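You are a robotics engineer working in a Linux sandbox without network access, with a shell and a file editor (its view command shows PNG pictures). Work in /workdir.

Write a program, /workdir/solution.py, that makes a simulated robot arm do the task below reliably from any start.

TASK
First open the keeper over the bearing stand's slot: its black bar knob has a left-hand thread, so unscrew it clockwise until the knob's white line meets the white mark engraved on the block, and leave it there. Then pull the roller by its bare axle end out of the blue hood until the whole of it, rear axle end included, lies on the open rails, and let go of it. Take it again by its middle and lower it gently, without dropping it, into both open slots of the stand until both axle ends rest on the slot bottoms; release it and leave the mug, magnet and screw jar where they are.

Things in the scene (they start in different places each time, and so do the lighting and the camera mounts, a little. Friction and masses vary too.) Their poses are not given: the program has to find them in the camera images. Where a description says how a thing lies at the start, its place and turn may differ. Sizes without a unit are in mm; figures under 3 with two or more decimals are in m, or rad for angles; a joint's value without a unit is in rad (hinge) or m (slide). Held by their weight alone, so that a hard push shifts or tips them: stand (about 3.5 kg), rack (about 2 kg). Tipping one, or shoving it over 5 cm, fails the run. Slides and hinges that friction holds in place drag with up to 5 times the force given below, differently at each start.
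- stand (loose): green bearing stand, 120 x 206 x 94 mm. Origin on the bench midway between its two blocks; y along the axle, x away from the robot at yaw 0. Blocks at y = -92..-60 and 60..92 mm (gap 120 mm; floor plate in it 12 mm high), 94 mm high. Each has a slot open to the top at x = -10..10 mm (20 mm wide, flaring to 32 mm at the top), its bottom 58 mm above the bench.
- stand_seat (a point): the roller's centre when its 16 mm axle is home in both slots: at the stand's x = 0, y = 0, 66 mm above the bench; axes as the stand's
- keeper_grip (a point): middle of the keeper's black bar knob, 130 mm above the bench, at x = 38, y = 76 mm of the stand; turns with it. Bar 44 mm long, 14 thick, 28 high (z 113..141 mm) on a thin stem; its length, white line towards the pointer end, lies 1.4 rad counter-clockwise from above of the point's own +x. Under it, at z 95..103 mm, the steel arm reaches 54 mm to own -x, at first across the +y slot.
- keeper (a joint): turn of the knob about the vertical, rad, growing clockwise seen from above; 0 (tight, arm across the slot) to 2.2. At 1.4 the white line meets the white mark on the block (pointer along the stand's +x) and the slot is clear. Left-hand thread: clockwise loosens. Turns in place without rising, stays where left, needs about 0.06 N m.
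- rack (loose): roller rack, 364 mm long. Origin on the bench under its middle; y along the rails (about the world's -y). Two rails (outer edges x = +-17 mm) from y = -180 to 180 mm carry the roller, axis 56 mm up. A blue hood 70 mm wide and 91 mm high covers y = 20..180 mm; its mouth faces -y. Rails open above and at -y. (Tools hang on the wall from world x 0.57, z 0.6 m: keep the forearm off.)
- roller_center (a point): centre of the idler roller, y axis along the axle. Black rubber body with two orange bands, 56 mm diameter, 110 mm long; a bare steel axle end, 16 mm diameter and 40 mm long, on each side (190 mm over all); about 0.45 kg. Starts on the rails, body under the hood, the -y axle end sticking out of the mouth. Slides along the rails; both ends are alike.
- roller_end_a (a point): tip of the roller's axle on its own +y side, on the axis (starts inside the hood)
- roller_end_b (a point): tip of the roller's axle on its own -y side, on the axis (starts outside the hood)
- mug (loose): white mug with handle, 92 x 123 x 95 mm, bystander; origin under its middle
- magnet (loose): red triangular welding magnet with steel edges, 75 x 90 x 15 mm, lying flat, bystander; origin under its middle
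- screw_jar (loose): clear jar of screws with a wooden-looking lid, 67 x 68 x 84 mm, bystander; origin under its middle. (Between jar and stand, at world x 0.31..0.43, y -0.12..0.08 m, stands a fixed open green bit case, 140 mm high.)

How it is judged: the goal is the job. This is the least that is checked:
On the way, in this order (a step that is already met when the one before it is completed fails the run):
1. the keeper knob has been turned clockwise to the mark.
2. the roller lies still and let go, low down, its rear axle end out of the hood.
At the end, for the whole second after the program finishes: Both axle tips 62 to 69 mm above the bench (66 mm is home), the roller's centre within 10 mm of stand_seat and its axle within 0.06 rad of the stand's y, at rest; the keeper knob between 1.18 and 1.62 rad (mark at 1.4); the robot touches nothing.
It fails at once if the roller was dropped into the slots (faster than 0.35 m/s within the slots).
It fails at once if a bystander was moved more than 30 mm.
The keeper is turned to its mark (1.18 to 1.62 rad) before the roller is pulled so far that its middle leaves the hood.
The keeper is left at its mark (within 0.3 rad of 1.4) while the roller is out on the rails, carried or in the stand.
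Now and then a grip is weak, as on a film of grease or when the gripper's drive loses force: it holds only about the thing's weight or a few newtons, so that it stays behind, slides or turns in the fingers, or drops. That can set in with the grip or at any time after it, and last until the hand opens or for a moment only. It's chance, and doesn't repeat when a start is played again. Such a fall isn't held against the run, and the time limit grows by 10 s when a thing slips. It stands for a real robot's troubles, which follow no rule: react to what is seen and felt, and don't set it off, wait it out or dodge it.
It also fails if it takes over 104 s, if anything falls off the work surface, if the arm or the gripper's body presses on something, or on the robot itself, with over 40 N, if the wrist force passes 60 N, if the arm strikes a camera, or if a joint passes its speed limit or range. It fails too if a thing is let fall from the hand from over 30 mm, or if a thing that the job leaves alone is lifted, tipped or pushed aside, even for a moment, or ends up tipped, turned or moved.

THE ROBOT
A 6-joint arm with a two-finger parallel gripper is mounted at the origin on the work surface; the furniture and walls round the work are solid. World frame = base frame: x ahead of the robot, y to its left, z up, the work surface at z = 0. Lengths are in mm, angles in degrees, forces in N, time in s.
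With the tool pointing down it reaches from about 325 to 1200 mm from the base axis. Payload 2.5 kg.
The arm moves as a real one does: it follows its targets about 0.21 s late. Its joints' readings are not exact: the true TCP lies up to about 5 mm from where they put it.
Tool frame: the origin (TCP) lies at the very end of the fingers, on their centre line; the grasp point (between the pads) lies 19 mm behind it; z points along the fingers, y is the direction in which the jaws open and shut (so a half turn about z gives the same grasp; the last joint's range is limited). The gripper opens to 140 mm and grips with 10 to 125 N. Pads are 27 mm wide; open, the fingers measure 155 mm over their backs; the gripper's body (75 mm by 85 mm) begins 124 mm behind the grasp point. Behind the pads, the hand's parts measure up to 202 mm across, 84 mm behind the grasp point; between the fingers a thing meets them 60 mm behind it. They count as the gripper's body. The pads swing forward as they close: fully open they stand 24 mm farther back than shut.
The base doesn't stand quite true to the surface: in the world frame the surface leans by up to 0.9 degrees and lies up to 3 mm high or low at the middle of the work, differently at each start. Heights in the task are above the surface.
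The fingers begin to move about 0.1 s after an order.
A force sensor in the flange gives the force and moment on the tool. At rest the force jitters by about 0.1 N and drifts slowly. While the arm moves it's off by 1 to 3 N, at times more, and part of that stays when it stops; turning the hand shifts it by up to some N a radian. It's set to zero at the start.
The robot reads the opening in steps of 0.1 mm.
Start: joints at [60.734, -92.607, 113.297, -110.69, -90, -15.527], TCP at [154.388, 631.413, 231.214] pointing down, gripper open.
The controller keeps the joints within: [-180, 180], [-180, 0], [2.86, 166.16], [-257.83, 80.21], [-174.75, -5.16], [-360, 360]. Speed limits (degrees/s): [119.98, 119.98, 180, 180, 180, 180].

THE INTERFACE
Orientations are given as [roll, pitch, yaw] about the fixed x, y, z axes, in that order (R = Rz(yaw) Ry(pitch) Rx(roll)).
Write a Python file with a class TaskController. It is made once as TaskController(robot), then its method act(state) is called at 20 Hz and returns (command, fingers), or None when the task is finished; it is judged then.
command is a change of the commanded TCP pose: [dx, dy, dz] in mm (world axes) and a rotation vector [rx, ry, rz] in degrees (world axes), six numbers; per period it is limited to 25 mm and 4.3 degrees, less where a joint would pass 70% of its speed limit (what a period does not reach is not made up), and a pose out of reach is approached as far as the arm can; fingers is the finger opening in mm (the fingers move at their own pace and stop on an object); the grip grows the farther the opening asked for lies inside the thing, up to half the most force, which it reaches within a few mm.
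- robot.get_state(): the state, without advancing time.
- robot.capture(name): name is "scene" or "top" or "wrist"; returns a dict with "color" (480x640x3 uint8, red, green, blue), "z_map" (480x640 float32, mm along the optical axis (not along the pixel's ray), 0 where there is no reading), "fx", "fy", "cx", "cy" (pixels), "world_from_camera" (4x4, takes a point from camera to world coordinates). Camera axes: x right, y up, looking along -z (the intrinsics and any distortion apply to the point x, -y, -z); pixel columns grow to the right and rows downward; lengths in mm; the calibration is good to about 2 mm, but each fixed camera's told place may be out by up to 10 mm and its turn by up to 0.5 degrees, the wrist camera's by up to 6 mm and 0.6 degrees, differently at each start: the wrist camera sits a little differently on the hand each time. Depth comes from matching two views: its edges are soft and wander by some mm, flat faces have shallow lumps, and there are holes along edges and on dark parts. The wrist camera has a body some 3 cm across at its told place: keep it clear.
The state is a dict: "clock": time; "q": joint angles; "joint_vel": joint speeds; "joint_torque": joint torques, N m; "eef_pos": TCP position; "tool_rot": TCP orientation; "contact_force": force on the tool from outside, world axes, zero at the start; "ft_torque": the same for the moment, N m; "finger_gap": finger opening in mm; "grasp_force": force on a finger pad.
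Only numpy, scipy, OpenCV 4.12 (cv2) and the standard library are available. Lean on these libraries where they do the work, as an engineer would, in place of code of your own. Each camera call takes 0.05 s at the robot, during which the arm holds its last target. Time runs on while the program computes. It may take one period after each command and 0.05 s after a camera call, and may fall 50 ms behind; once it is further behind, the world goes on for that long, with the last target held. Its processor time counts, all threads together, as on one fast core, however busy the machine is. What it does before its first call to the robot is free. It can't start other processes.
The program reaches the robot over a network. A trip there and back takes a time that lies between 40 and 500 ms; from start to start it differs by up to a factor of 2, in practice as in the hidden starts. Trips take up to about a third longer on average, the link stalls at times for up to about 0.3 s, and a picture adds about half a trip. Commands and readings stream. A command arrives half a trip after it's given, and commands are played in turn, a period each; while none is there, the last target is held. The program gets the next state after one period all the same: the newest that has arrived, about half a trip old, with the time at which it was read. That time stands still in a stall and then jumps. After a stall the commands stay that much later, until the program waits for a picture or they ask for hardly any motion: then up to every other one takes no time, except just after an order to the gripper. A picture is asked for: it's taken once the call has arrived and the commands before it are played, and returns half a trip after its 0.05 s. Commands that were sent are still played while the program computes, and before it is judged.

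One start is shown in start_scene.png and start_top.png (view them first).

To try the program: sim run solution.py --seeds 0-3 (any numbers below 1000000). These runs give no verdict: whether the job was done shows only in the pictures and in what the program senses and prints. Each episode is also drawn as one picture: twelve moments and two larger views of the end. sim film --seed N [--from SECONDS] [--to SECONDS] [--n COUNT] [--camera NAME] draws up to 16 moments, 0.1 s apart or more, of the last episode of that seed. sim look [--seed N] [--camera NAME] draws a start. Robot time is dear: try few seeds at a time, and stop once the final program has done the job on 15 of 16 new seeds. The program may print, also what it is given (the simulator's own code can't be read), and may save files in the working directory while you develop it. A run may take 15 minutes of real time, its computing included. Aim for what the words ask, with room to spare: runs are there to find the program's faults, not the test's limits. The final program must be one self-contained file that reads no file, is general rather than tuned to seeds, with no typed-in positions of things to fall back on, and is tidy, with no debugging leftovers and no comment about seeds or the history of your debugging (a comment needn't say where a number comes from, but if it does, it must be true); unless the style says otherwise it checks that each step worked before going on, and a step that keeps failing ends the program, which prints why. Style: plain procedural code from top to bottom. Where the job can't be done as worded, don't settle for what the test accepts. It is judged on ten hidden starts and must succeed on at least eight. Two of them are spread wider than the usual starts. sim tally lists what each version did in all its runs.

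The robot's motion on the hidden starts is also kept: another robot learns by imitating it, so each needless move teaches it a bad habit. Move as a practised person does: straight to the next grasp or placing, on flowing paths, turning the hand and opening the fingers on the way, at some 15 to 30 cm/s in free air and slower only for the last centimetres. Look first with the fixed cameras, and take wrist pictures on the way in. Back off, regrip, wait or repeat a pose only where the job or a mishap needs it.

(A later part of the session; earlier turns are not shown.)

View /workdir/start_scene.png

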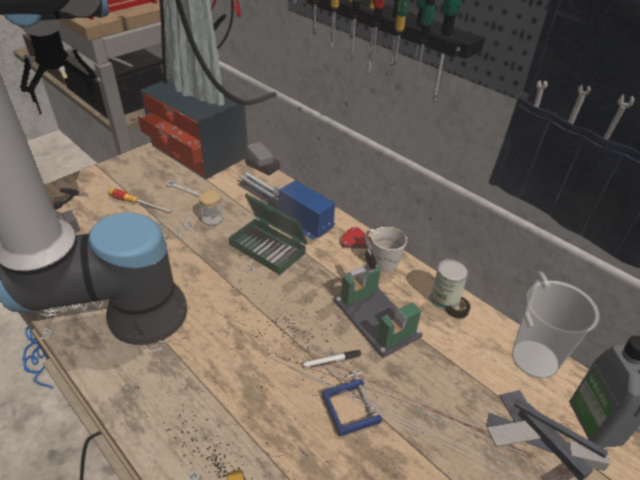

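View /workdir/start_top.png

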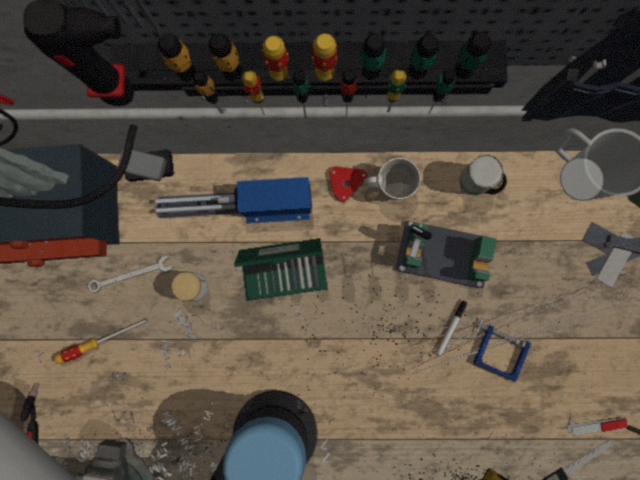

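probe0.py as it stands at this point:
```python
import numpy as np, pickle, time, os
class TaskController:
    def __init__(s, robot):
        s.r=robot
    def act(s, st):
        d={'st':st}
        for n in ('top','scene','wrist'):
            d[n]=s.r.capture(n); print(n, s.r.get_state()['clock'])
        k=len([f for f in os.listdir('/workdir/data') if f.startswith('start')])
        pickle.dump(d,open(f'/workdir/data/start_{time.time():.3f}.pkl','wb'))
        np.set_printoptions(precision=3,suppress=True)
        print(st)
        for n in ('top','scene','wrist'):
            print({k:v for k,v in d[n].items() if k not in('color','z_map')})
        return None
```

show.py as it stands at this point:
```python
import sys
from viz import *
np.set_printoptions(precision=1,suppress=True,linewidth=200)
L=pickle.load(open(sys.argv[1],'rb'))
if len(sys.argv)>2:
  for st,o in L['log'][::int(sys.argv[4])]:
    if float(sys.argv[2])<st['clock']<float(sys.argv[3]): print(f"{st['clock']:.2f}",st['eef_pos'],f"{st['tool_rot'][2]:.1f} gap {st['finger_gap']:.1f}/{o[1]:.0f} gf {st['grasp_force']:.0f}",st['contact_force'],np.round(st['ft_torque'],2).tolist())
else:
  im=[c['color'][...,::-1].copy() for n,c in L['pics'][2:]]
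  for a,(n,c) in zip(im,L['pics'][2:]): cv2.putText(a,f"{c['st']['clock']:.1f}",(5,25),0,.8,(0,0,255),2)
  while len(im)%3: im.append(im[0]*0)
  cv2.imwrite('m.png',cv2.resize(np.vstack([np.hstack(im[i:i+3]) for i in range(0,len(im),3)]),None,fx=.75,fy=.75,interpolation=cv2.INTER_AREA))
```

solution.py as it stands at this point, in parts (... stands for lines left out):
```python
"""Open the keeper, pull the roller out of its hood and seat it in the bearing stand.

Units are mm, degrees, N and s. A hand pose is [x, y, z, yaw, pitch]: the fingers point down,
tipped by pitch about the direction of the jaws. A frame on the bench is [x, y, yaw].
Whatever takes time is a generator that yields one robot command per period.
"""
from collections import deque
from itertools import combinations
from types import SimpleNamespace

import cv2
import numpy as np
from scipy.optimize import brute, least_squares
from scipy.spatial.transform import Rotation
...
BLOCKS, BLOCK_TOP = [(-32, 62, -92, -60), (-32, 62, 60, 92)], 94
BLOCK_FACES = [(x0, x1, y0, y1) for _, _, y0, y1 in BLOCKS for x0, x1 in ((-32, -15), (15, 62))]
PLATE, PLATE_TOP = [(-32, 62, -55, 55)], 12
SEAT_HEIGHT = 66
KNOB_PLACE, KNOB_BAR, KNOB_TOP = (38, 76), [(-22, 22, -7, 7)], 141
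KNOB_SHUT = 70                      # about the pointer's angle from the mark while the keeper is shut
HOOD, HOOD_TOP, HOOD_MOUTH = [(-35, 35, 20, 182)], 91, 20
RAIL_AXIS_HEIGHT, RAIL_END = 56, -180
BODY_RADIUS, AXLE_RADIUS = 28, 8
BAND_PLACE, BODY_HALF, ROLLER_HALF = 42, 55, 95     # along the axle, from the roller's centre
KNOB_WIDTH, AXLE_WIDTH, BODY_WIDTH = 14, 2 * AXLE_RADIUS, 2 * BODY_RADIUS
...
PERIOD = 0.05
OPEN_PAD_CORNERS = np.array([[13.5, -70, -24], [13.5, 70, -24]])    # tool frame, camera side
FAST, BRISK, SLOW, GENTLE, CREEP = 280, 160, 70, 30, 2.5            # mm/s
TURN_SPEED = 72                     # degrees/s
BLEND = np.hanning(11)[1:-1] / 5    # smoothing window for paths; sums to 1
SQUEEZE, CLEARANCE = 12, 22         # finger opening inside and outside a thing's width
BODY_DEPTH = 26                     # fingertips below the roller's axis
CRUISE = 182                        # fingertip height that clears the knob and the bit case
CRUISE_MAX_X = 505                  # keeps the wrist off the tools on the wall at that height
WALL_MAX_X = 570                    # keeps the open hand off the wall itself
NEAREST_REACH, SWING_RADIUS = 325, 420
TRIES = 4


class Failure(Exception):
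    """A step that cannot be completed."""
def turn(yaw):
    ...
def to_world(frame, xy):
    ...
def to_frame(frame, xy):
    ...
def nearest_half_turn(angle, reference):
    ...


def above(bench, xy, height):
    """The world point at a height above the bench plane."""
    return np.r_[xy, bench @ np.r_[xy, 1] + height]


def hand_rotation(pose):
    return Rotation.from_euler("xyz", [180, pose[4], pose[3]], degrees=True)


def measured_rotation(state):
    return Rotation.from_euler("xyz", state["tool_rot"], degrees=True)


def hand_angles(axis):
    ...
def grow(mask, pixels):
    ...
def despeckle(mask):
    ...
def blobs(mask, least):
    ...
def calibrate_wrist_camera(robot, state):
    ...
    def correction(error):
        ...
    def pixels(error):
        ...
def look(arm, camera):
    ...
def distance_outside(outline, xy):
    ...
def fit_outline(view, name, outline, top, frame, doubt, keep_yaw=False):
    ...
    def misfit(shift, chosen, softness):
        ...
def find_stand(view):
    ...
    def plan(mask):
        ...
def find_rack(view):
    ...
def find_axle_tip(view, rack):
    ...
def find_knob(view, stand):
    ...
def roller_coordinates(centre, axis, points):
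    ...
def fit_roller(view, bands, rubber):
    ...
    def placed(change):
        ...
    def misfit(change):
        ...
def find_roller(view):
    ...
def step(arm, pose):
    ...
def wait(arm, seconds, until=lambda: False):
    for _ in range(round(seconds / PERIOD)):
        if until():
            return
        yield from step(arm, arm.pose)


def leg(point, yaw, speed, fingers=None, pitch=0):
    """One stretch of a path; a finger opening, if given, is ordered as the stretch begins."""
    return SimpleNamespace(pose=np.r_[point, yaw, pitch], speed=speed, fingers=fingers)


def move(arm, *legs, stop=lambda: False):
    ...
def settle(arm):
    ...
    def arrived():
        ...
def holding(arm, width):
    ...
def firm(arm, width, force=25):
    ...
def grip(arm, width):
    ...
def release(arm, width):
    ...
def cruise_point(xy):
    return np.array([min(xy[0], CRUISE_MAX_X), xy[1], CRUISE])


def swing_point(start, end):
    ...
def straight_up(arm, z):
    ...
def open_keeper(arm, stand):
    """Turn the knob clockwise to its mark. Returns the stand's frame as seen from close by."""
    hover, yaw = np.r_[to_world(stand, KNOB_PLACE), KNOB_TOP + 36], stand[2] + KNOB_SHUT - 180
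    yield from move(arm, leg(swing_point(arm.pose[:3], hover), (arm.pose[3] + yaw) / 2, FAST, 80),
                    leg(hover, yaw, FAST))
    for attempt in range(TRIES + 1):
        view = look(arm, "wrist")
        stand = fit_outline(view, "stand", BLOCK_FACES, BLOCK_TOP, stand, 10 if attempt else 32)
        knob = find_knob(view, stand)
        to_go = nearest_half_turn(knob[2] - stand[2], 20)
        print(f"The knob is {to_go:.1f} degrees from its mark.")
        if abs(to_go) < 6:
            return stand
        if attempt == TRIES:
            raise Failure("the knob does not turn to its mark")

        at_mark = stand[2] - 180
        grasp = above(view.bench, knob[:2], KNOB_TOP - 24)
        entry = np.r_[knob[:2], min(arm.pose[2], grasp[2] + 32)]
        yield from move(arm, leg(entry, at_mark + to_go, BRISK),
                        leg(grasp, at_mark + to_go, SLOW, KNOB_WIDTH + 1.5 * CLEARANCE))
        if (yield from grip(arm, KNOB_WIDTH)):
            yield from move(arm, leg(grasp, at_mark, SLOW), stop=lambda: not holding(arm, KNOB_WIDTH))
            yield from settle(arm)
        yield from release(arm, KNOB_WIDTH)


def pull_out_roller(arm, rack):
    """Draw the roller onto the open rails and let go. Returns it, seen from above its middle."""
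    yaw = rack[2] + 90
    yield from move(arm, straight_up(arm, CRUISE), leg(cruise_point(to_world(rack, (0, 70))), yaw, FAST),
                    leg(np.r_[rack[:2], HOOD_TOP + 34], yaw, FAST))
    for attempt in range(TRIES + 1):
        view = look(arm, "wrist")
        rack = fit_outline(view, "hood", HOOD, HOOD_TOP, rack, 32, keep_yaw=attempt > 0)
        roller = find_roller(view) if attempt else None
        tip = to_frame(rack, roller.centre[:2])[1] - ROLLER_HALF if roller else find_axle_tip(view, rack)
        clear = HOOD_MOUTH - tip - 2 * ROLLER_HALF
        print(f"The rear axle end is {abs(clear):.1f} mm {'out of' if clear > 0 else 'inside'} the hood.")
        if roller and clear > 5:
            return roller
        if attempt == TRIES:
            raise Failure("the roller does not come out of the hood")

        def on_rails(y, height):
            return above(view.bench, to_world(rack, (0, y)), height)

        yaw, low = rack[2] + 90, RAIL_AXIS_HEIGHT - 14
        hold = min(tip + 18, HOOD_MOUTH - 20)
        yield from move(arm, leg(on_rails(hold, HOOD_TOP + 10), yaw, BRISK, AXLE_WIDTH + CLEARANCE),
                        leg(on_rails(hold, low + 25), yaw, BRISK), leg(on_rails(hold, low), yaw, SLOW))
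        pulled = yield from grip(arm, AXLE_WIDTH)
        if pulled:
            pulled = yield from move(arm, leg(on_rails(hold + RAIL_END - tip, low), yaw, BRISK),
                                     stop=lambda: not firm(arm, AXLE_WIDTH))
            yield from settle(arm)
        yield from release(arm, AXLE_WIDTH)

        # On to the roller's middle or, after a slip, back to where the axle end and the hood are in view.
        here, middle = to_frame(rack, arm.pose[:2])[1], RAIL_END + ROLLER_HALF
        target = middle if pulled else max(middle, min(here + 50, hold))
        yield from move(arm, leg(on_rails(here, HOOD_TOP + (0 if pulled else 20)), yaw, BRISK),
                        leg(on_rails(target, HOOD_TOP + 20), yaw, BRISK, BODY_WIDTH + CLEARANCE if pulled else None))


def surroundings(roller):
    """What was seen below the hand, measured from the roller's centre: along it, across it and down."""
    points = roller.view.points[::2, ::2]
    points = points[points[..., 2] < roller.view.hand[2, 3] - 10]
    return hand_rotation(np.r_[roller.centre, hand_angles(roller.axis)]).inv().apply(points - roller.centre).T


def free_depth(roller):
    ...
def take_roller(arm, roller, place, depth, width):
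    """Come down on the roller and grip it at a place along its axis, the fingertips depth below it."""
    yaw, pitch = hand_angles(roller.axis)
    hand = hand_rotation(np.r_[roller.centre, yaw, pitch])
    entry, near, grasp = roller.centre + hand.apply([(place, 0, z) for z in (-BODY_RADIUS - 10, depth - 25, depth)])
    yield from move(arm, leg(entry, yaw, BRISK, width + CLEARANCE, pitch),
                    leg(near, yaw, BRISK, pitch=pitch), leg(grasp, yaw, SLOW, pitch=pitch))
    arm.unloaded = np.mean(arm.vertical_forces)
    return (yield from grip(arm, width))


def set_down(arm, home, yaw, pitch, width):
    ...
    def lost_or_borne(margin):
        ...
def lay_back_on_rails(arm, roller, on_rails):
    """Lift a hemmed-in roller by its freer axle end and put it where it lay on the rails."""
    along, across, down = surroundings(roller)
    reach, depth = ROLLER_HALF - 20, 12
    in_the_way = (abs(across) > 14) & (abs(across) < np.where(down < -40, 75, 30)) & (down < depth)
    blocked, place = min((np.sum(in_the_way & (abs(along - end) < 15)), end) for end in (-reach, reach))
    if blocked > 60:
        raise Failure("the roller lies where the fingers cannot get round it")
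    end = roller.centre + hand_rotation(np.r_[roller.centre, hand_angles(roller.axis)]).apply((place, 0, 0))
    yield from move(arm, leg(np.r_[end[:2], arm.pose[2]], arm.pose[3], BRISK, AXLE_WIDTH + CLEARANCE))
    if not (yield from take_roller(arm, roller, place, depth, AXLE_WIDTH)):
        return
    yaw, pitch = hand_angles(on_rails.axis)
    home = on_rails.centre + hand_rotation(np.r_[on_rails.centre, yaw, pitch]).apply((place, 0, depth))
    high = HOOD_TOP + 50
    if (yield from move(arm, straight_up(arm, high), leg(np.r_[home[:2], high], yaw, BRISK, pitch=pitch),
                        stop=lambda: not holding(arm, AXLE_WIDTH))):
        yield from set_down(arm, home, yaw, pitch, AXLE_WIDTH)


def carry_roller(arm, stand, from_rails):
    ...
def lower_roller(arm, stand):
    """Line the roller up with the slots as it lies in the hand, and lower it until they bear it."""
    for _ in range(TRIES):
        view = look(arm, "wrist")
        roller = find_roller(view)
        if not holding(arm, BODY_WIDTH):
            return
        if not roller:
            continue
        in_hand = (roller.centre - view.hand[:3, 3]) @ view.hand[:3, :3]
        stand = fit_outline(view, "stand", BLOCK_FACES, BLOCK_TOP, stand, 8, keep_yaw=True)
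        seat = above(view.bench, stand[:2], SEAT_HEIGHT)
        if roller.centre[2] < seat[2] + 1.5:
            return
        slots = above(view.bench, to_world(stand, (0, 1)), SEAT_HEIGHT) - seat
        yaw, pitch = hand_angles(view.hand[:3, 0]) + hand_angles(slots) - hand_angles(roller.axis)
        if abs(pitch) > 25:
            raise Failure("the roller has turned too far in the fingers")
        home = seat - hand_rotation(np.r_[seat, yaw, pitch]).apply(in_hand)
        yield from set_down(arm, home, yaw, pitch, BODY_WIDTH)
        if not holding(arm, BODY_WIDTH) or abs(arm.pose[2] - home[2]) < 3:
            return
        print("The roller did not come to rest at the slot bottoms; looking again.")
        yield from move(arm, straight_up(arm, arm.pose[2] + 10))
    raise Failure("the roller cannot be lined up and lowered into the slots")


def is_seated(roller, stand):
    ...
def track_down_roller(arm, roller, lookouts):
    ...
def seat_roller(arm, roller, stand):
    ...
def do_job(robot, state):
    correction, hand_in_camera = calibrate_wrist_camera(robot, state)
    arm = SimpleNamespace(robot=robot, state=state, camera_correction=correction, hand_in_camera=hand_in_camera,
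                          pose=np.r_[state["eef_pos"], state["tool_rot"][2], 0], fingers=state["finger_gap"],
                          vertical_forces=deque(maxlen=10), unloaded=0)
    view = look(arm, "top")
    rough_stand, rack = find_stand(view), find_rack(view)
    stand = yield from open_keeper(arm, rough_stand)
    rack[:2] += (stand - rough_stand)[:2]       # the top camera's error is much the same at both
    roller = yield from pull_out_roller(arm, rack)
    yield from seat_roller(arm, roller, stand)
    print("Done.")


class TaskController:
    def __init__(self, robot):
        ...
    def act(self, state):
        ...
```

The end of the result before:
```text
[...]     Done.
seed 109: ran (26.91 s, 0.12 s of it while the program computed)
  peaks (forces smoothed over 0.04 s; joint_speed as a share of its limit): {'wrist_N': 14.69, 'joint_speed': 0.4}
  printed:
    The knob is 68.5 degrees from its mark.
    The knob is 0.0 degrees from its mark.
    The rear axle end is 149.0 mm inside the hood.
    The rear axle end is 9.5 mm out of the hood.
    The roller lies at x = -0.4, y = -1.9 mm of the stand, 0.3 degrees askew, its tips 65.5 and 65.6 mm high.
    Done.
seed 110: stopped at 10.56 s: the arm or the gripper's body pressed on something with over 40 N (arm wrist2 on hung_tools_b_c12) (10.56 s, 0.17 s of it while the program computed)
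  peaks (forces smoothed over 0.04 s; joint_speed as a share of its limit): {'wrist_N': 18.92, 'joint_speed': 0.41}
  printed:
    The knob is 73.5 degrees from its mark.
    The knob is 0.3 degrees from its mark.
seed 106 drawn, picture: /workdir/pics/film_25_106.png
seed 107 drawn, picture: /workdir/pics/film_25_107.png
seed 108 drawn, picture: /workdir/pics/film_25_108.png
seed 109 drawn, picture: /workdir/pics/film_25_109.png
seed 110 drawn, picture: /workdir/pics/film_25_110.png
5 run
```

```bash
cd /workdir; sim run probe0.py --seeds 110-110 >/dev/null; python3 - <<'E'
from solution import *
import pickle,glob
np.set_printoptions(precision=1,suppress=True,linewidth=220)
class R:
    def capture(s,n): return s.c
    def get_state(s): return None
r=R(); arm=SimpleNamespace(robot=r)
d=pickle.load(open(sorted(glob.glob('data/start*'))[-1],'rb')); r.c=d['top']; v=look(arm,'top')
s,k=find_stand(v),find_rack(v); print('stand',s,'knob',to_world(s,KNOB_PLACE),'rack',k,v.bench*1000)
views=[v]
for f in sorted(glob.glob('data/run*')):
    r.c=pickle.load(open(f,'rb'))['pics'][1][1]; v=look(arm,'top'); views.append(v); s=find_stand(v); print(s,to_world(s,KNOB_PLACE),find_rack(v))
ys=np.arange(-560,260,40); print('   ',ys)
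for z in range(720,380,-20):
    row=[]
    for y in ys:
        xs=[]
        for v in views[:8]:
            if not hasattr(v,'p'): v.p=v.points[(v.points[...,0]>450)&(v.points[...,2]>380)]
            p=v.p; q=p[(p[:,2]>z)&(p[:,2]<z+20)&(p[:,1]>y)&(p[:,1]<y+40),0]; xs.append(np.sort(q)[2] if len(q)>3 else 999)
        row.append(int(np.median(xs)))
    print(z,' '.join(f'{x:4d}' for x in row))
E
```

View /workdir/pics/film_25_110.png

```text
stand [ 329.4 -291.9    0. ] knob [ 367.4 -215.9] rack [ 549.9   21.7 -183.9] [  6.1   0.  152.8]
[ 406.2 -419.     0. ] [ 444.2 -343. ] [ 530.9   49.  -178.9]
[ 381.9 -380.7   12. ] [ 403.3 -298.4] [ 498.3   50.  -178.5]
[ 387.5 -423.5   -6. ] [ 433.3 -351.9] [ 506.5   94.9 -177.7]
[ 381.9 -380.7   12. ] [ 403.3 -298.4] [ 498.3   50.  -178.5]
[ 406.2 -419.     0. ] [ 444.2 -343. ] [ 530.9   49.  -178.9]
[ 433.1 -337.9  -12. ] [ 486.  -271.4] [ 523.6  130.3 -182.5]
[ 402.9 -342.7    0. ] [ 440.9 -266.7] [ 527.2  112.2 -176.4]
[ 372.  -327.5   12. ] [ 393.3 -245.2] [ 506.3  142.3 -173.6]
[ 433.1 -337.9  -12. ] [ 486.  -271.4] [ 523.6  130.3 -182.5]
[ 381.3 -410.3  -12. ] [ 434.2 -343.9] [ 536.2   77.8 -176. ]
    [-560 -520 -480 -440 -400 -360 -320 -280 -240 -200 -160 -120  -80  -40    0   40   80  120  160  200  240]
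720  999  619  999  999  999  603  596  597  622  598  596  607  598  596  599  596  634  564  570  999  999
700  813  626  659  659  658  596  589  594  592  590  588  583  584  588  582  594  640  564  569  999  999
680  630  628  652  653  652  597  571  573  570  571  571  571  572  572  571  594  641  562  565  999  833
660  632  628  652  653  653  598  570  571  568  570  570  570  570  571  569  592  625  562  566  812  668
640  633  628  652  653  652  600  572  573  570  572  572  571  572  571  571  583  614  563  571  999  680
620  635  631  652  652  596  587  575  576  572  575  574  573  574  573  574  585  594  568  574  999  999
600  636  634  652  652  597  587  579  584  578  580  580  579  581  579  579  588  595  575  579  810  828
580  633  631  652  652  603  592  586  593  586  589  587  585  590  587  587  596  601  592  638  999  829
560  633  630  652  653  611  600  603  603  602  598  595  601  600  601  594  999  607  613  999  999  999
540  608  608  652  654  652  999  999  999  999  999  605  999  999  803  603  999  999  999  999  999  999
520  609  611  656  657  999  999  999  999  999  999  807  999  999  806  999  999  999  999  999  812  823
500  613  614  661  665  999  999  809  999  999  999  809  999  999  999  999  999  999  999  999  999  999
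480  617  617  669  669  999  999  999  999  999  814  999  999  999  999  999  999  999  999  999  999  999
460  619  622  675  669  999  999  999  999  999  999  999  999  999  999  999  999  999  999  999  999  648
440  623  624  677  671  999  999  999  999  999  812  999  999  999  999  816  999  999  999  999  999  999
420  626  625  667  678  999  999  999  999  999  999  999  999  999  999  644  999  999  999  999  999  999
400  626  625  669  675  999  826  999  999  999  999  999  999  999  999  999  999  999  999  834  999  999
```

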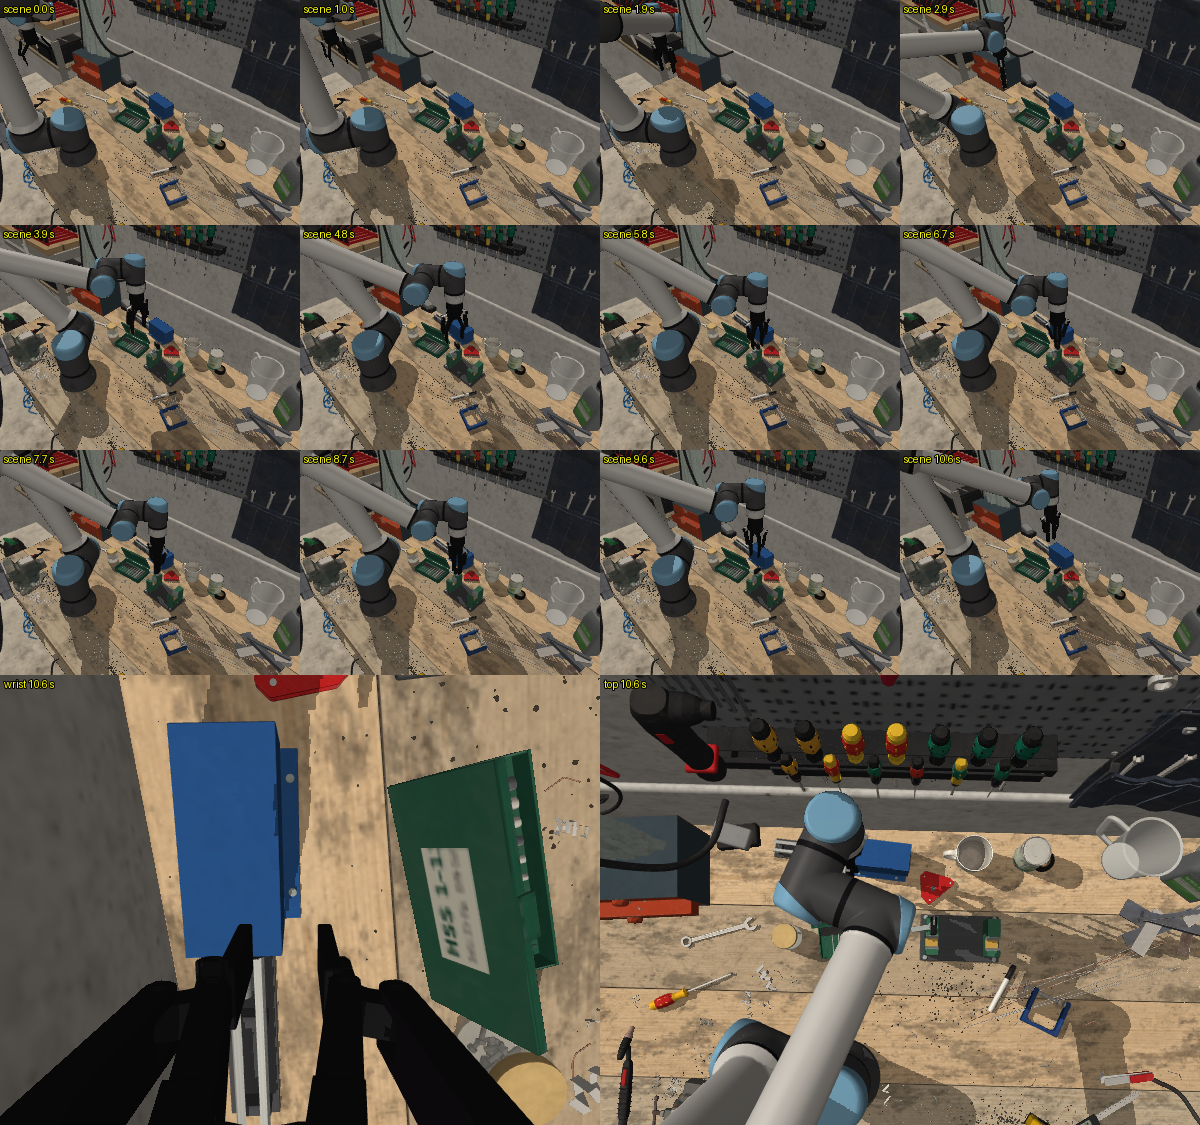

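```bash
cd /workdir; python3 - <<'E'
s=open('solution.py').read()
def rep(a,b):
    global s
    assert s.count(a)==1,(s.count(a),a); s=s.replace(a,b)
rep('''A hand pose is [x, y, z, yaw, pitch]: the fingers point down,
tipped by pitch about the direction of the jaws. A frame on the bench is [x, y, yaw].
Whatever''','''A hand pose is [x, y, z, yaw, pitch, lean]: the fingers point down,
tipped by pitch about the direction of the jaws and by lean about the direction along the pads.
A frame on the bench is [x, y, yaw].
Whatever''')
rep("CRUISE_MAX_X = 505                  # keeps the wrist off the tools on the wall at that height\n",
    "WRIST_LEVER = 360                   # from the fingertips to the wrist joint\nWRIST_MAX_X = 505                   # keeps the wrist off the tools on the wall\n")
rep("WALL_MAX_X = 570","WALL_MAX_X = 585")
rep('''def hand_rotation(pose):
    return Rotation.from_euler("xyz", [180, pose[4], pose[3]], degrees=True)
''','''def hand_pose(point, yaw, pitch=0, upright=False):
    """The pose with the fingertips at a point. Near the wall the hand leans back from the tools on it."""
    overhang = 0 if upright else max(0, point[0] - WRIST_MAX_X)
    return np.r_[point, yaw, pitch, -np.degrees(overhang / WRIST_LEVER) * np.sin(np.radians(yaw))]


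def hand_rotation(pose):
    return Rotation.from_euler("xyz", [180 + pose[5], pose[4], pose[3]], degrees=True)


def fingertips(point, yaw, pitch, offset):
    """Where the fingertips are when they lie at an offset, in the hand's axes, from a point."""
    tips = point
    for _ in range(3):      # the lean depends a little on the answer
        tips = point + hand_rotation(hand_pose(tips, yaw, pitch)).apply(offset)
    return tips
''')
rep("fingers=None, pitch=0):","fingers=None, pitch=0, upright=False):")
rep("pose=np.r_[point, yaw, pitch], speed","pose=hand_pose(point, yaw, pitch, upright), speed")
rep("min(xy[0], CRUISE_MAX_X)","min(xy[0], WRIST_MAX_X)")
rep('''leg(entry, at_mark + to_go, BRISK),
                        leg(grasp, at_mark + to_go, SLOW, KNOB_WIDTH + 1.5 * CLEARANCE))''','''leg(entry, at_mark + to_go, BRISK, upright=attempt > 0),
                        leg(grasp, at_mark + to_go, SLOW, KNOB_WIDTH + 1.5 * CLEARANCE, upright=True))''')
rep("leg(grasp, at_mark, SLOW), stop","leg(grasp, at_mark, SLOW, upright=True), stop")
rep('''straight_up(arm, CRUISE), leg(cruise_point(to_world(rack, (0, 70))), yaw, FAST),
''','''leg(cruise_point(arm.pose[:2]), arm.pose[3], BRISK),
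                    leg(np.r_[to_world(rack, (0, 70)), CRUISE - 10], yaw, FAST),
''')
rep('''        def on_rails(y, height):
            return above(view.bench, to_world(rack, (0, y)), height)

        yaw, low = rack[2] + 90, RAIL_AXIS_HEIGHT - 14
''','''        yaw, low = rack[2] + 90, RAIL_AXIS_HEIGHT - 14

        def on_rails(y, height):
            axis_point = above(view.bench, to_world(rack, (0, y)), RAIL_AXIS_HEIGHT)
            return fingertips(axis_point, yaw, 0, (0, 0, RAIL_AXIS_HEIGHT - height))

''')
rep("hand_rotation(np.r_[roller.centre, hand_angles(roller.axis)]).inv()","hand_rotation(hand_pose(roller.centre, *hand_angles(roller.axis))).inv()")
rep('''    hand = hand_rotation(np.r_[roller.centre, yaw, pitch])
    entry, near, grasp = roller.centre + hand.apply([(place, 0, z) for z in (-BODY_RADIUS - 10, depth - 25, depth)])
''','''    entry, near, grasp = (fingertips(roller.centre, yaw, pitch, (place, 0, z))
                          for z in (-BODY_RADIUS - 10, depth - 25, depth))
''')
rep("roller.centre + hand_rotation(np.r_[roller.centre, hand_angles(roller.axis)]).apply((place, 0, 0))","fingertips(roller.centre, *hand_angles(roller.axis), (place, 0, 0))")
rep("on_rails.centre + hand_rotation(np.r_[on_rails.centre, yaw, pitch]).apply((place, 0, depth))","fingertips(on_rails.centre, yaw, pitch, (place, 0, depth))")
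rep("seat - hand_rotation(np.r_[seat, yaw, pitch]).apply(in_hand)","fingertips(seat, yaw, pitch, -in_hand)")
rep('np.r_[state["eef_pos"], state["tool_rot"][2], 0]','hand_pose(state["eef_pos"], state["tool_rot"][2])')
rep('''    yaw = rack[2] + 90
''','''    yaw = rack[2] + 90
    hover = fingertips(np.r_[rack[:2], RAIL_AXIS_HEIGHT], yaw, 0, (0, 0, -70))
''')
rep('''leg(np.r_[to_world(rack, (0, 70)), CRUISE - 10], yaw, FAST),
                    leg(np.r_[rack[:2], HOOD_TOP + 34], yaw, FAST))''','''leg(np.r_[hover[:2] + turn(rack[2]) @ (0, 70), CRUISE - 10], yaw, FAST), leg(hover, yaw, FAST))''')
open('solution.py','w').write(s)
import solution as S,numpy as np
for yaw in(-90,-120,-60):
    p=S.hand_pose(np.array([565,0,50.]),yaw); print(p, p[:3]+S.hand_rotation(p).apply((0,0,-360)))
E
grep -n "np.r_\[.*yaw\|CRUISE_MAX" solution.py; awk 'length>120' solution.py; cat solution.py logger.py > dev.py; sim run dev.py --seeds 110-110; f=$(ls -t data/run*|head -1); python3 show.py $f; python3 show.py $f 8.5 20 5
```

View /workdir/m.png

```text
[565.           0.          50.         -90.           0.
   9.54929659] [ 5.05277392e+02 -9.99200722e-15  4.05011563e+02]
[ 565.            0.           50.         -120.            0.
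    8.26993343] [520.15608732  25.89064506 406.2565059 ]
[565.           0.          50.         -60.           0.
   8.26993343] [520.15608732 -25.89064506 406.2565059 ]
78:    return np.r_[point, yaw, pitch, -np.degrees(overhang / WRIST_LEVER) * np.sin(np.radians(yaw))]
443:    hover = fingertips(np.r_[rack[:2], RAIL_AXIS_HEIGHT], yaw, 0, (0, 0, -70))
445:                    leg(np.r_[hover[:2] + turn(rack[2]) @ (0, 70), CRUISE - 10], yaw, FAST), leg(hover, yaw, FAST))
535:    if (yield from move(arm, straight_up(arm, high), leg(np.r_[home[:2], high], yaw, BRISK, pitch=pitch),
550:    legs += [leg(over, yaw, FAST), leg(np.r_[stand[:2], BLOCK_TOP + 18], yaw, BRISK)]
seed 110: ran (26.17 s, 0.19 s of it while the program computed)
  peaks (forces smoothed over 0.04 s; joint_speed as a share of its limit): {'wrist_N': 18.93, 'joint_speed': 0.41}
  printed:
    The knob is 73.5 degrees from its mark.
    The knob is 0.2 degrees from its mark.
    The rear axle end is 143.2 mm inside the hood.
    The rear axle end is 9.7 mm out of the hood.
    The roller lies at x = 0.4, y = -0.9 mm of the stand, 0.0 degrees askew, its tips 66.0 and 65.6 mm high.
    Done.
    /workdir/data/run_16379_28357.pkl 24.5917
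seed 110 drawn, picture: /workdir/pics/film_27_110.png
1 run
8.68 [ 384.2 -217.2  119.6] -179.8 gap 36.0/36 gf 0 [-0.9  6.4 -0.5] [-0.23, -0.05, -0.08]
8.94 [ 384.2 -217.2  136. ] -179.8 gap 36.0/36 gf 0 [-1.3  6.  -1.2] [-0.22, -0.03, -0.05]
9.18 [ 388.3 -213.9  166.6] -178.0 gap 36.0/36 gf 0 [-1.3  6.6  0.2] [-0.37, 0.04, -0.08]
9.43 [ 412.6 -190.1  178.7] -166.3 gap 36.0/36 gf 0 [-0.9  7.4  1.2] [-0.21, -0.06, -0.09]
9.67 [ 445.6 -157.5  178.4] -150.3 gap 36.0/36 gf 0 [-4.6  7.3  1.2] [-0.12, -0.08, -0.11]
9.94 [ 486.3 -117.3  176.2] -130.7 gap 36.0/36 gf 0 [-3.7  6.5  0.4] [-0.07, -0.03, -0.14]
10.18 [520.9 -82.9 174.2] -114.0 gap 36.0/36 gf 0 [-5.5  3.9 -0.1] [-0.06, 0.03, -0.16]
10.44 [553.3 -38.9 163.5] -99.2 gap 36.0/36 gf 0 [-4.4  5.2  0.3] [-0.17, 0.07, -0.2]
10.89 [565.5  22.6 127. ] -95.2 gap 36.0/38 gf 0 [-6.5  5.1 -0.7] [-0.04, 0.18, -0.17]
11.14 [566.   25.7 125. ] -95.2 gap 38.0/38 gf 0 [-6.8  5.  -0.5] [-0.09, 0.17, -0.21]
11.38 [567.4  28.  116.1] -95.3 gap 38.0/38 gf 0 [-6.9  5.9 -0.1] [-0.13, 0.19, -0.2]
11.66 [571.5  30.9  86.7] -95.5 gap 38.0/38 gf 0 [-6.   4.5 -0.8] [-0.08, 0.26, -0.21]
11.88 [574.8  31.   69. ] -95.5 gap 38.0/38 gf 0 [-6.1  5.4 -1. ] [-0.11, 0.25, -0.2]
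12.12 [577.6  30.9  53.5] -95.5 gap 38.0/4 gf 0 [-6.7  4.8 -0.9] [-0.1, 0.28, -0.2]
12.40 [579.4  30.6  49. ] -95.5 gap 12.2/4 gf 63 [-7.8  7.  10.5] [0.26, -0.01, -0.17]
12.66 [579.6  30.7  48.8] -95.5 gap 12.2/4 gf 64 [-11.6   7.5  15.7] [0.28, 0.94, -0.24]
12.90 [580.4  36.9  48.8] -95.5 gap 12.2/4 gf 64 [-10.7   1.2  13. ] [-1.81, 0.84, -0.64]
13.14 [583.3  65.4  48.9] -95.5 gap 12.2/4 gf 64 [-11.1   0.1  13.3] [-1.75, 1.2, -0.69]
13.41 [587.4 106.7  49. ] -95.5 gap 12.2/4 gf 64 [-12.5   0.9  13. ] [-1.77, 1.38, -0.74]
13.65 [591.3 145.   49.2] -95.5 gap 12.2/4 gf 64 [-12.9   1.4  14.4] [-1.71, 1.14, -0.72]
13.91 [594.2 175.3  49.5] -95.5 gap 12.2/4 gf 64 [-11.9   2.5  13.8] [-1.56, 0.77, -0.66]
14.13 [594.8 181.9  49.5] -95.5 gap 12.2/38 gf 64 [-10.6   1.2  12.7] [-1.68, 0.64, -0.7]
14.42 [594.9 182.8  49.5] -95.5 gap 12.2/38 gf 64 [-10.6   0.5  13. ] [-1.89, 0.6, -0.73]
14.67 [594.  183.2  48.6] -95.5 gap 38.0/38 gf 0 [-6.2  4.9 -1. ] [-0.06, 0.37, -0.2]
14.91 [593.7 183.2  49.4] -95.5 gap 38.0/38 gf 0 [-6.7  4.8 -1.4] [-0.06, 0.38, -0.21]
15.15 [590.1 183.3  65. ] -95.5 gap 38.0/78 gf 0 [-6.4  5.5 -1.7] [-0.04, 0.36, -0.21]
15.42 [583.2 171.5  93.7] -95.5 gap 72.9/78 gf 0 [-6.3  6.3 -1.1] [0.0, 0.27, -0.19]
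15.67 [577.6 139.1 107.3] -95.5 gap 78.0/78 gf 0 [-6.4  5.7  0.3] [-0.15, 0.27, -0.22]
16.22 [573.  108.2 115.8] -95.5 gap 78.0/78 gf 0 [-5.8  5.5 -0.6] [-0.12, 0.24, -0.23]
16.46 [573.9 107.8 112.7] -95.5 gap 78.0/78 gf 0 [-6.3  5.   0.6] [-0.11, 0.22, -0.21]
16.70 [579.  107.3  89.6] -95.4 gap 78.0/78 gf 0 [-5.5  5.3  1. ] [-0.12, 0.25, -0.24]
16.98 [585.3 106.8  58.1] -95.3 gap 78.0/78 gf 0 [-6.4  5.9 -1.2] [-0.11, 0.32, -0.22]
17.21 [588.8 106.5  42.3] -95.3 gap 78.0/44 gf 0 [-6.5  4.6 -1.2] [-0.1, 0.34, -0.19]
17.46 [590.1 106.4  36.9] -95.3 gap 66.0/44 gf 0 [-6.   4.9 -0.9] [-0.09, 0.34, -0.21]
17.72 [590.9 106.3  37. ] -95.3 gap 53.6/44 gf 63 [-14.3   5.7  16.3] [-0.02, 1.72, -0.42]
17.98 [590.1 106.4  37.8] -95.3 gap 53.6/44 gf 63 [-6.5  5.2 -7.3] [-0.05, 0.81, -0.21]
18.20 [589.8 106.4  54.9] -95.3 gap 53.6/44 gf 63 [-6.8  4.9 -6.3] [-0.04, 0.74, -0.2]
18.47 [588.4 105.   93.8] -95.3 gap 53.6/44 gf 63 [-6.3  5.5 -5.4] [0.09, 0.59, -0.18]
18.73 [564.3  84.8 132.6] -95.3 gap 53.6/44 gf 63 [-5.4  6.5 -6.2] [0.02, 0.33, -0.19]
18.97 [524.1  48.6 165.2] -95.3 gap 53.6/44 gf 63 [-7.5  5.5 -4.4] [-0.03, -0.04, -0.2]
19.23 [486.5  -6.3 180. ] -94.6 gap 53.6/44 gf 63 [-6.8  5.  -7. ] [-0.13, -0.25, -0.19]
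19.48 [455.5 -67.9 181.6] -93.7 gap 53.6/44 gf 63 [-7.6  4.7 -5.8] [-0.53, -0.12, -0.2]
19.72 [ 429.6 -121.7  181.6] -92.8 gap 53.6/44 gf 63 [-4.9  6.8 -5.7] [-0.16, -0.28, -0.21]
19.98 [ 399.4 -185.6  181.6] -91.8 gap 53.6/44 gf 63 [-7.2  7.4 -4.9] [-0.18, -0.28, -0.19]
```

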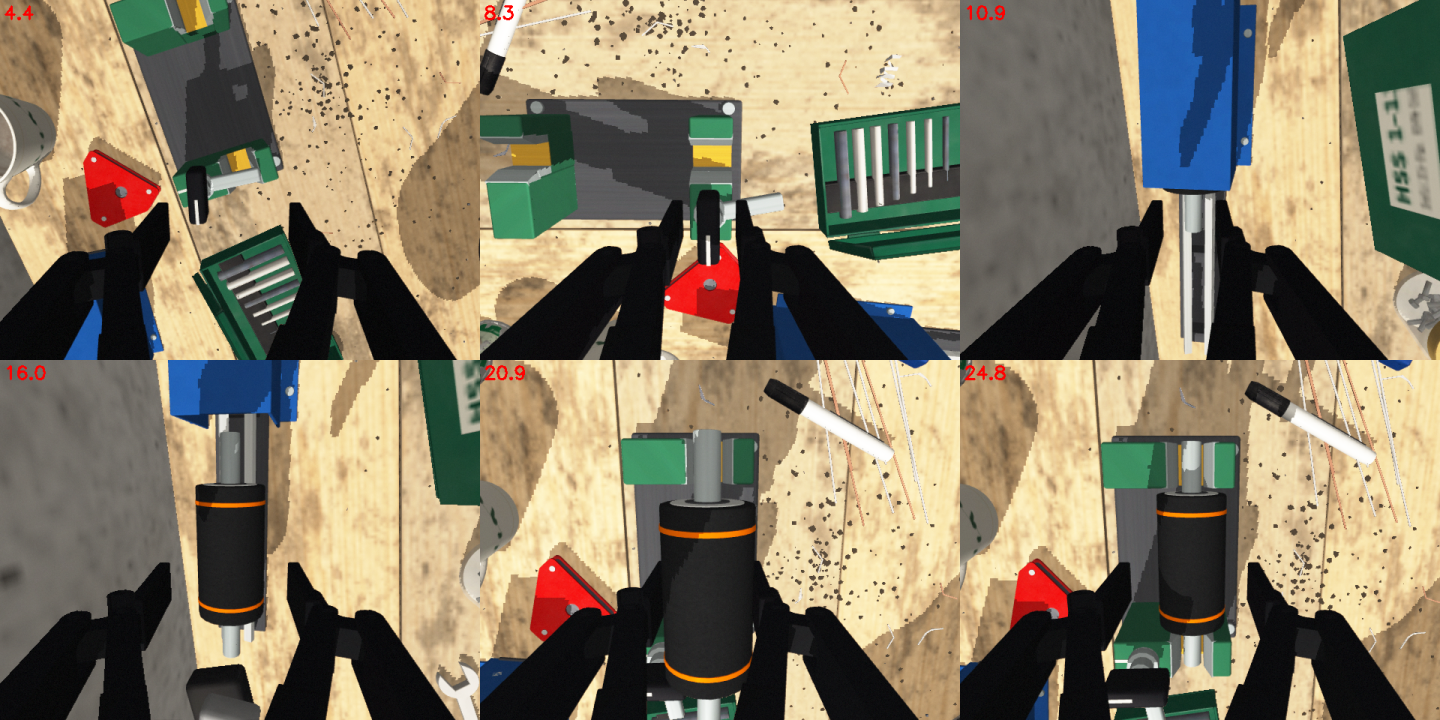

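```bash
cd /workdir; python3 - <<'E'
s=open('solution.py').read()
def rep(a,b):
    global s
    assert s.count(a)==1,(s.count(a),a); s=s.replace(a,b)
rep("WALL_MAX_X = 585","WALL_MAX_X = 605")
rep("10 if attempt else 32","10 if attempt else 36")
rep("CRUISE - 10], yaw, FAST), leg(hover","CRUISE - 10], yaw, FAST, 50), leg(hover")
rep('''    yield from move(arm, leg(swing_point(arm.pose[:3], hover)''','''    # The fingers arrive wide enough apart not to hide the knob from the camera.
    yield from move(arm, leg(swing_point(arm.pose[:3], hover)''')
open('solution.py','w').write(s)
E
awk 'length>120' solution.py; sim run solution.py --seeds 200-205 | grep -v "printed\|drawn"
```

```text
seed 200: ran (27.58 s, 0.15 s of it while the program computed)
  peaks (forces smoothed over 0.04 s; joint_speed as a share of its limit): {'wrist_N': 26.73, 'joint_speed': 0.4}
    The knob is 71.3 degrees from its mark.
    The knob is 1.3 degrees from its mark.
    The rear axle end is 140.5 mm inside the hood.
    The rear axle end is 8.7 mm out of the hood.
    The roller lies at x = 0.2, y = -1.0 mm of the stand, 0.1 degrees askew, its tips 65.5 and 65.5 mm high.
    Done.
seed 201: ran (26.64 s, 0.12 s of it while the program computed)
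  peaks (forces smoothed over 0.04 s; joint_speed as a share of its limit): {'wrist_N': 23.63, 'joint_speed': 0.4}
    The knob is 70.3 degrees from its mark.
    The knob is 0.2 degrees from its mark.
    The rear axle end is 142.9 mm inside the hood.
    The rear axle end is 9.9 mm out of the hood.
    The roller lies at x = -0.3, y = -1.1 mm of the stand, -0.1 degrees askew, its tips 65.3 and 65.6 mm high.
    Done.
seed 202: ran (26.78 s, 0.19 s of it while the program computed)
  peaks (forces smoothed over 0.04 s; joint_speed as a share of its limit): {'wrist_N': 16.49, 'joint_speed': 0.4}
    The knob is 74.4 degrees from its mark.
    The knob is -0.3 degrees from its mark.
    The rear axle end is 140.9 mm inside the hood.
    The rear axle end is 10.9 mm out of the hood.
    The roller lies at x = -0.4, y = -1.6 mm of the stand, 0.2 degrees askew, its tips 65.6 and 65.4 mm high.
    Done.
seed 203: ran (27.79 s, 0.13 s of it while the program computed)
  peaks (forces smoothed over 0.04 s; joint_speed as a share of its limit): {'wrist_N': 22.46, 'joint_speed': 0.4}
    The knob is 73.5 degrees from its mark.
    The knob is 1.8 degrees from its mark.
    The rear axle end is 139.5 mm inside the hood.
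    The rear axle end is 9.4 mm out of the hood.
    The roller lies at x = 0.0, y = -2.0 mm of the stand, -0.1 degrees askew, its tips 65.5 and 65.6 mm high.
    Done.
seed 204: ran (26.67 s, 0.12 s of it while the program computed)
  peaks (forces smoothed over 0.04 s; joint_speed as a share of its limit): {'wrist_N': 23.31, 'joint_speed': 0.4}
    The knob is 79.3 degrees from its mark.
    The knob is 1.5 degrees from its mark.
    The rear axle end is 141.6 mm inside the hood.
    The rear axle end is 9.4 mm out of the hood.
    The roller lies at x = -0.3, y = -0.7 mm of the stand, 0.1 degrees askew, its tips 65.4 and 65.5 mm high.
    Done.
seed 205: ran (27.64 s, 0.07 s of it while the program computed)
  peaks (forces smoothed over 0.04 s; joint_speed as a share of its limit): {'wrist_N': 19.17, 'joint_speed': 0.4}
    The knob is 65.3 degrees from its mark.
    The knob is -1.7 degrees from its mark.
    The rear axle end is 144.9 mm inside the hood.
    The rear axle end is 10.7 mm out of the hood.
    The roller lies at x = -0.4, y = -1.2 mm of the stand, -0.1 degrees askew, its tips 65.6 and 65.5 mm high.
    Done.
6 run
```

```bash
cd /workdir; sim run solution.py --seeds 206-210 | grep -v "printed\|drawn"
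```

```text
seed 206: ran (27.83 s, 0.12 s of it while the program computed)
  peaks (forces smoothed over 0.04 s; joint_speed as a share of its limit): {'wrist_N': 20.32, 'joint_speed': 0.4}
    The knob is 62.4 degrees from its mark.
    The knob is 1.1 degrees from its mark.
    The rear axle end is 146.0 mm inside the hood.
    The rear axle end is 9.0 mm out of the hood.
    The roller lies at x = -0.6, y = -0.3 mm of the stand, -0.1 degrees askew, its tips 65.9 and 65.9 mm high.
    Done.
seed 207: ran (26.26 s, 0.14 s of it while the program computed)
  peaks (forces smoothed over 0.04 s; joint_speed as a share of its limit): {'wrist_N': 25.99, 'joint_speed': 0.4}
    The knob is 66.5 degrees from its mark.
    The knob is -0.3 degrees from its mark.
    The rear axle end is 143.4 mm inside the hood.
    The rear axle end is 10.1 mm out of the hood.
    The roller lies at x = 0.5, y = -1.8 mm of the stand, -0.2 degrees askew, its tips 65.5 and 65.6 mm high.
    Done.
seed 208: ran (27.78 s, 0.12 s of it while the program computed)
  peaks (forces smoothed over 0.04 s; joint_speed as a share of its limit): {'wrist_N': 23.46, 'joint_speed': 0.4}
    The knob is 63.8 degrees from its mark.
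    The knob is 0.5 degrees from its mark.
    The rear axle end is 143.6 mm inside the hood.
    The rear axle end is 8.6 mm out of the hood.
    The roller lies at x = -0.2, y = -2.2 mm of the stand, -0.3 degrees askew, its tips 65.0 and 65.5 mm high.
    Done.
seed 209: ran (27.79 s, 0.12 s of it while the program computed)
  peaks (forces smoothed over 0.04 s; joint_speed as a share of its limit): {'wrist_N': 26.05, 'joint_speed': 0.4}
    The knob is 75.3 degrees from its mark.
    The knob is 2.2 degrees from its mark.
    The rear axle end is 146.8 mm inside the hood.
    The rear axle end is 9.0 mm out of the hood.
    The roller lies at x = 0.2, y = -1.9 mm of the stand, -0.0 degrees askew, its tips 65.7 and 65.7 mm high.
    Done.
seed 210: ran (26.97 s, 0.12 s of it while the program computed)
  peaks (forces smoothed over 0.04 s; joint_speed as a share of its limit): {'wrist_N': 20.03, 'joint_speed': 0.4}
    The knob is 78.3 degrees from its mark.
    The knob is 1.0 degrees from its mark.
    The rear axle end is 141.1 mm inside the hood.
    The rear axle end is 8.7 mm out of the hood.
    The roller lies at x = 0.2, y = -1.6 mm of the stand, -0.1 degrees askew, its tips 65.3 and 65.7 mm high.
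    Done.
5 run
```

```bash
cd /workdir; sim run solution.py --seeds 211-215 | grep -v "printed\|drawn"; sim tally | tail -6; python3 -c "
import cv2,glob,numpy as np
im=[cv2.resize(cv2.imread(glob.glob(f'pics/film_*_{s}.png')[0])[675:,:600],(400,300),interpolation=cv2.INTER_AREA) for s in range(200,216)]
cv2.imwrite('m.png',np.vstack([np.hstack(im[i:i+4]) for i in range(0,16,4)]))"
```

View /workdir/m.png

```text
seed 211: ran (30.96 s, 0.14 s of it while the program computed)
  peaks (forces smoothed over 0.04 s; joint_speed as a share of its limit): {'wrist_N': 19.4, 'joint_speed': 0.4}
    The knob is 74.6 degrees from its mark.
    The knob is 0.7 degrees from its mark.
    The rear axle end is 144.4 mm inside the hood.
    The rear axle end is 9.5 mm out of the hood.
    The roller lies at x = 204.8, y = 477.5 mm of the stand, -10.4 degrees askew, its tips 55.7 and 55.6 mm high.
    The roller is not in its seat; going after it.
    The roller lies at x = 204.7, y = 477.5 mm of the stand, -10.3 degrees askew, its tips 55.7 and 55.8 mm high.
    The roller lies at x = -0.2, y = -1.2 mm of the stand, 0.1 degrees askew, its tips 65.6 and 65.7 mm high.
    Done.
seed 212: ran (26.97 s, 0.16 s of it while the program computed)
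  peaks (forces smoothed over 0.04 s; joint_speed as a share of its limit): {'wrist_N': 19.81, 'joint_speed': 0.4}
    The knob is 77.3 degrees from its mark.
    The knob is 0.5 degrees from its mark.
    The rear axle end is 143.7 mm inside the hood.
    The rear axle end is 9.7 mm out of the hood.
    The roller lies at x = -0.4, y = 0.5 mm of the stand, -0.0 degrees askew, its tips 65.6 and 65.7 mm high.
    Done.
seed 213: ran (26.49 s, 0.23 s of it while the program computed)
  peaks (forces smoothed over 0.04 s; joint_speed as a share of its limit): {'wrist_N': 21.33, 'joint_speed': 0.4}
    The knob is 71.4 degrees from its mark.
    The knob is 0.4 degrees from its mark.
    The rear axle end is 149.0 mm inside the hood.
    The rear axle end is 9.6 mm out of the hood.
    The roller lies at x = 0.6, y = -1.7 mm of the stand, -0.0 degrees askew, its tips 65.5 and 65.5 mm high.
    Done.
seed 214: ran (27.21 s, 0.22 s of it while the program computed)
  peaks (forces smoothed over 0.04 s; joint_speed as a share of its limit): {'wrist_N': 19.6, 'joint_speed': 0.4}
    The knob is 71.4 degrees from its mark.
    The knob is 2.3 degrees from its mark.
    The rear axle end is 146.4 mm inside the hood.
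    The rear axle end is 11.2 mm out of the hood.
    The roller lies at x = -0.6, y = -0.0 mm of the stand, 0.0 degrees askew, its tips 66.1 and 65.8 mm high.
    Done.
seed 215: ran (25.8 s, 0.06 s of it while the program computed)
  peaks (forces smoothed over 0.04 s; joint_speed as a share of its limit): {'wrist_N': 20.31, 'joint_speed': 0.4}
    The knob is 68.3 degrees from its mark.
    The knob is 0.6 degrees from its mark.
    The rear axle end is 140.7 mm inside the hood.
    The rear axle end is 10.3 mm out of the hood.
    The roller lies at x = -0.1, y = 0.1 mm of the stand, 0.0 degrees askew, its tips 65.9 and 65.5 mm high.
    Done.
5 run
version 4, dev.py: 4 runs, on seeds 2-5; peak wrist force 24 N, highest fall 0 mm, largest shift of a thing to be left alone 0 mm
version 5, dev_drop.py: 3 runs, on seeds 6-8; peak wrist force 26 N, highest fall 126 mm, largest shift of a thing to be left alone 0 mm
version 6, dev_drop.py: 2 runs, on seeds 7-8; peak wrist force 22 N, highest fall 126 mm, largest shift of a thing to be left alone 2 mm
version 7, solution.py: 11 runs, on seeds 100-110; peak wrist force 25 N, highest fall 0 mm, largest shift of a thing to be left alone 0 mm
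version 8, dev.py: 1 runs, on seeds 110; peak wrist force 19 N, highest fall 0 mm, largest shift of a thing to be left alone 0 mm
version 9, solution.py as it stands: 16 runs, on seeds 200-215; peak wrist force 27 N, highest fall 0 mm, largest shift of a thing to be left alone 0 mm
```

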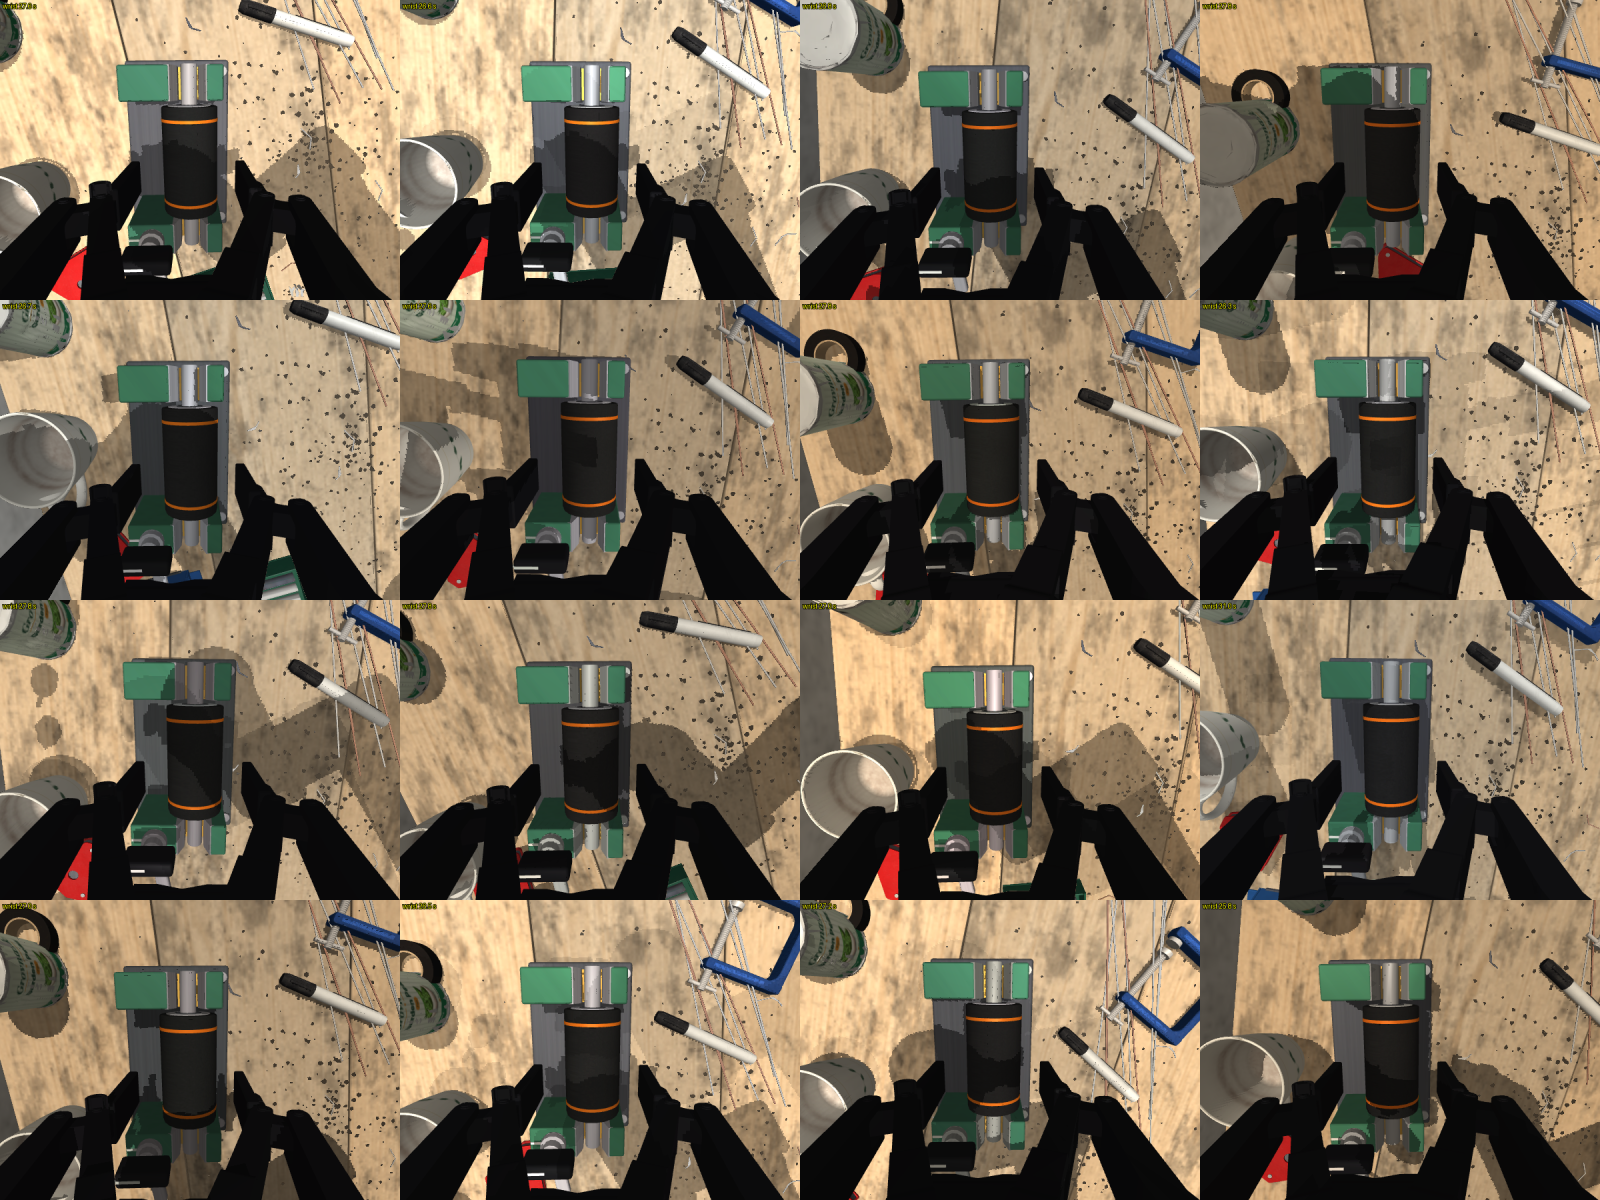

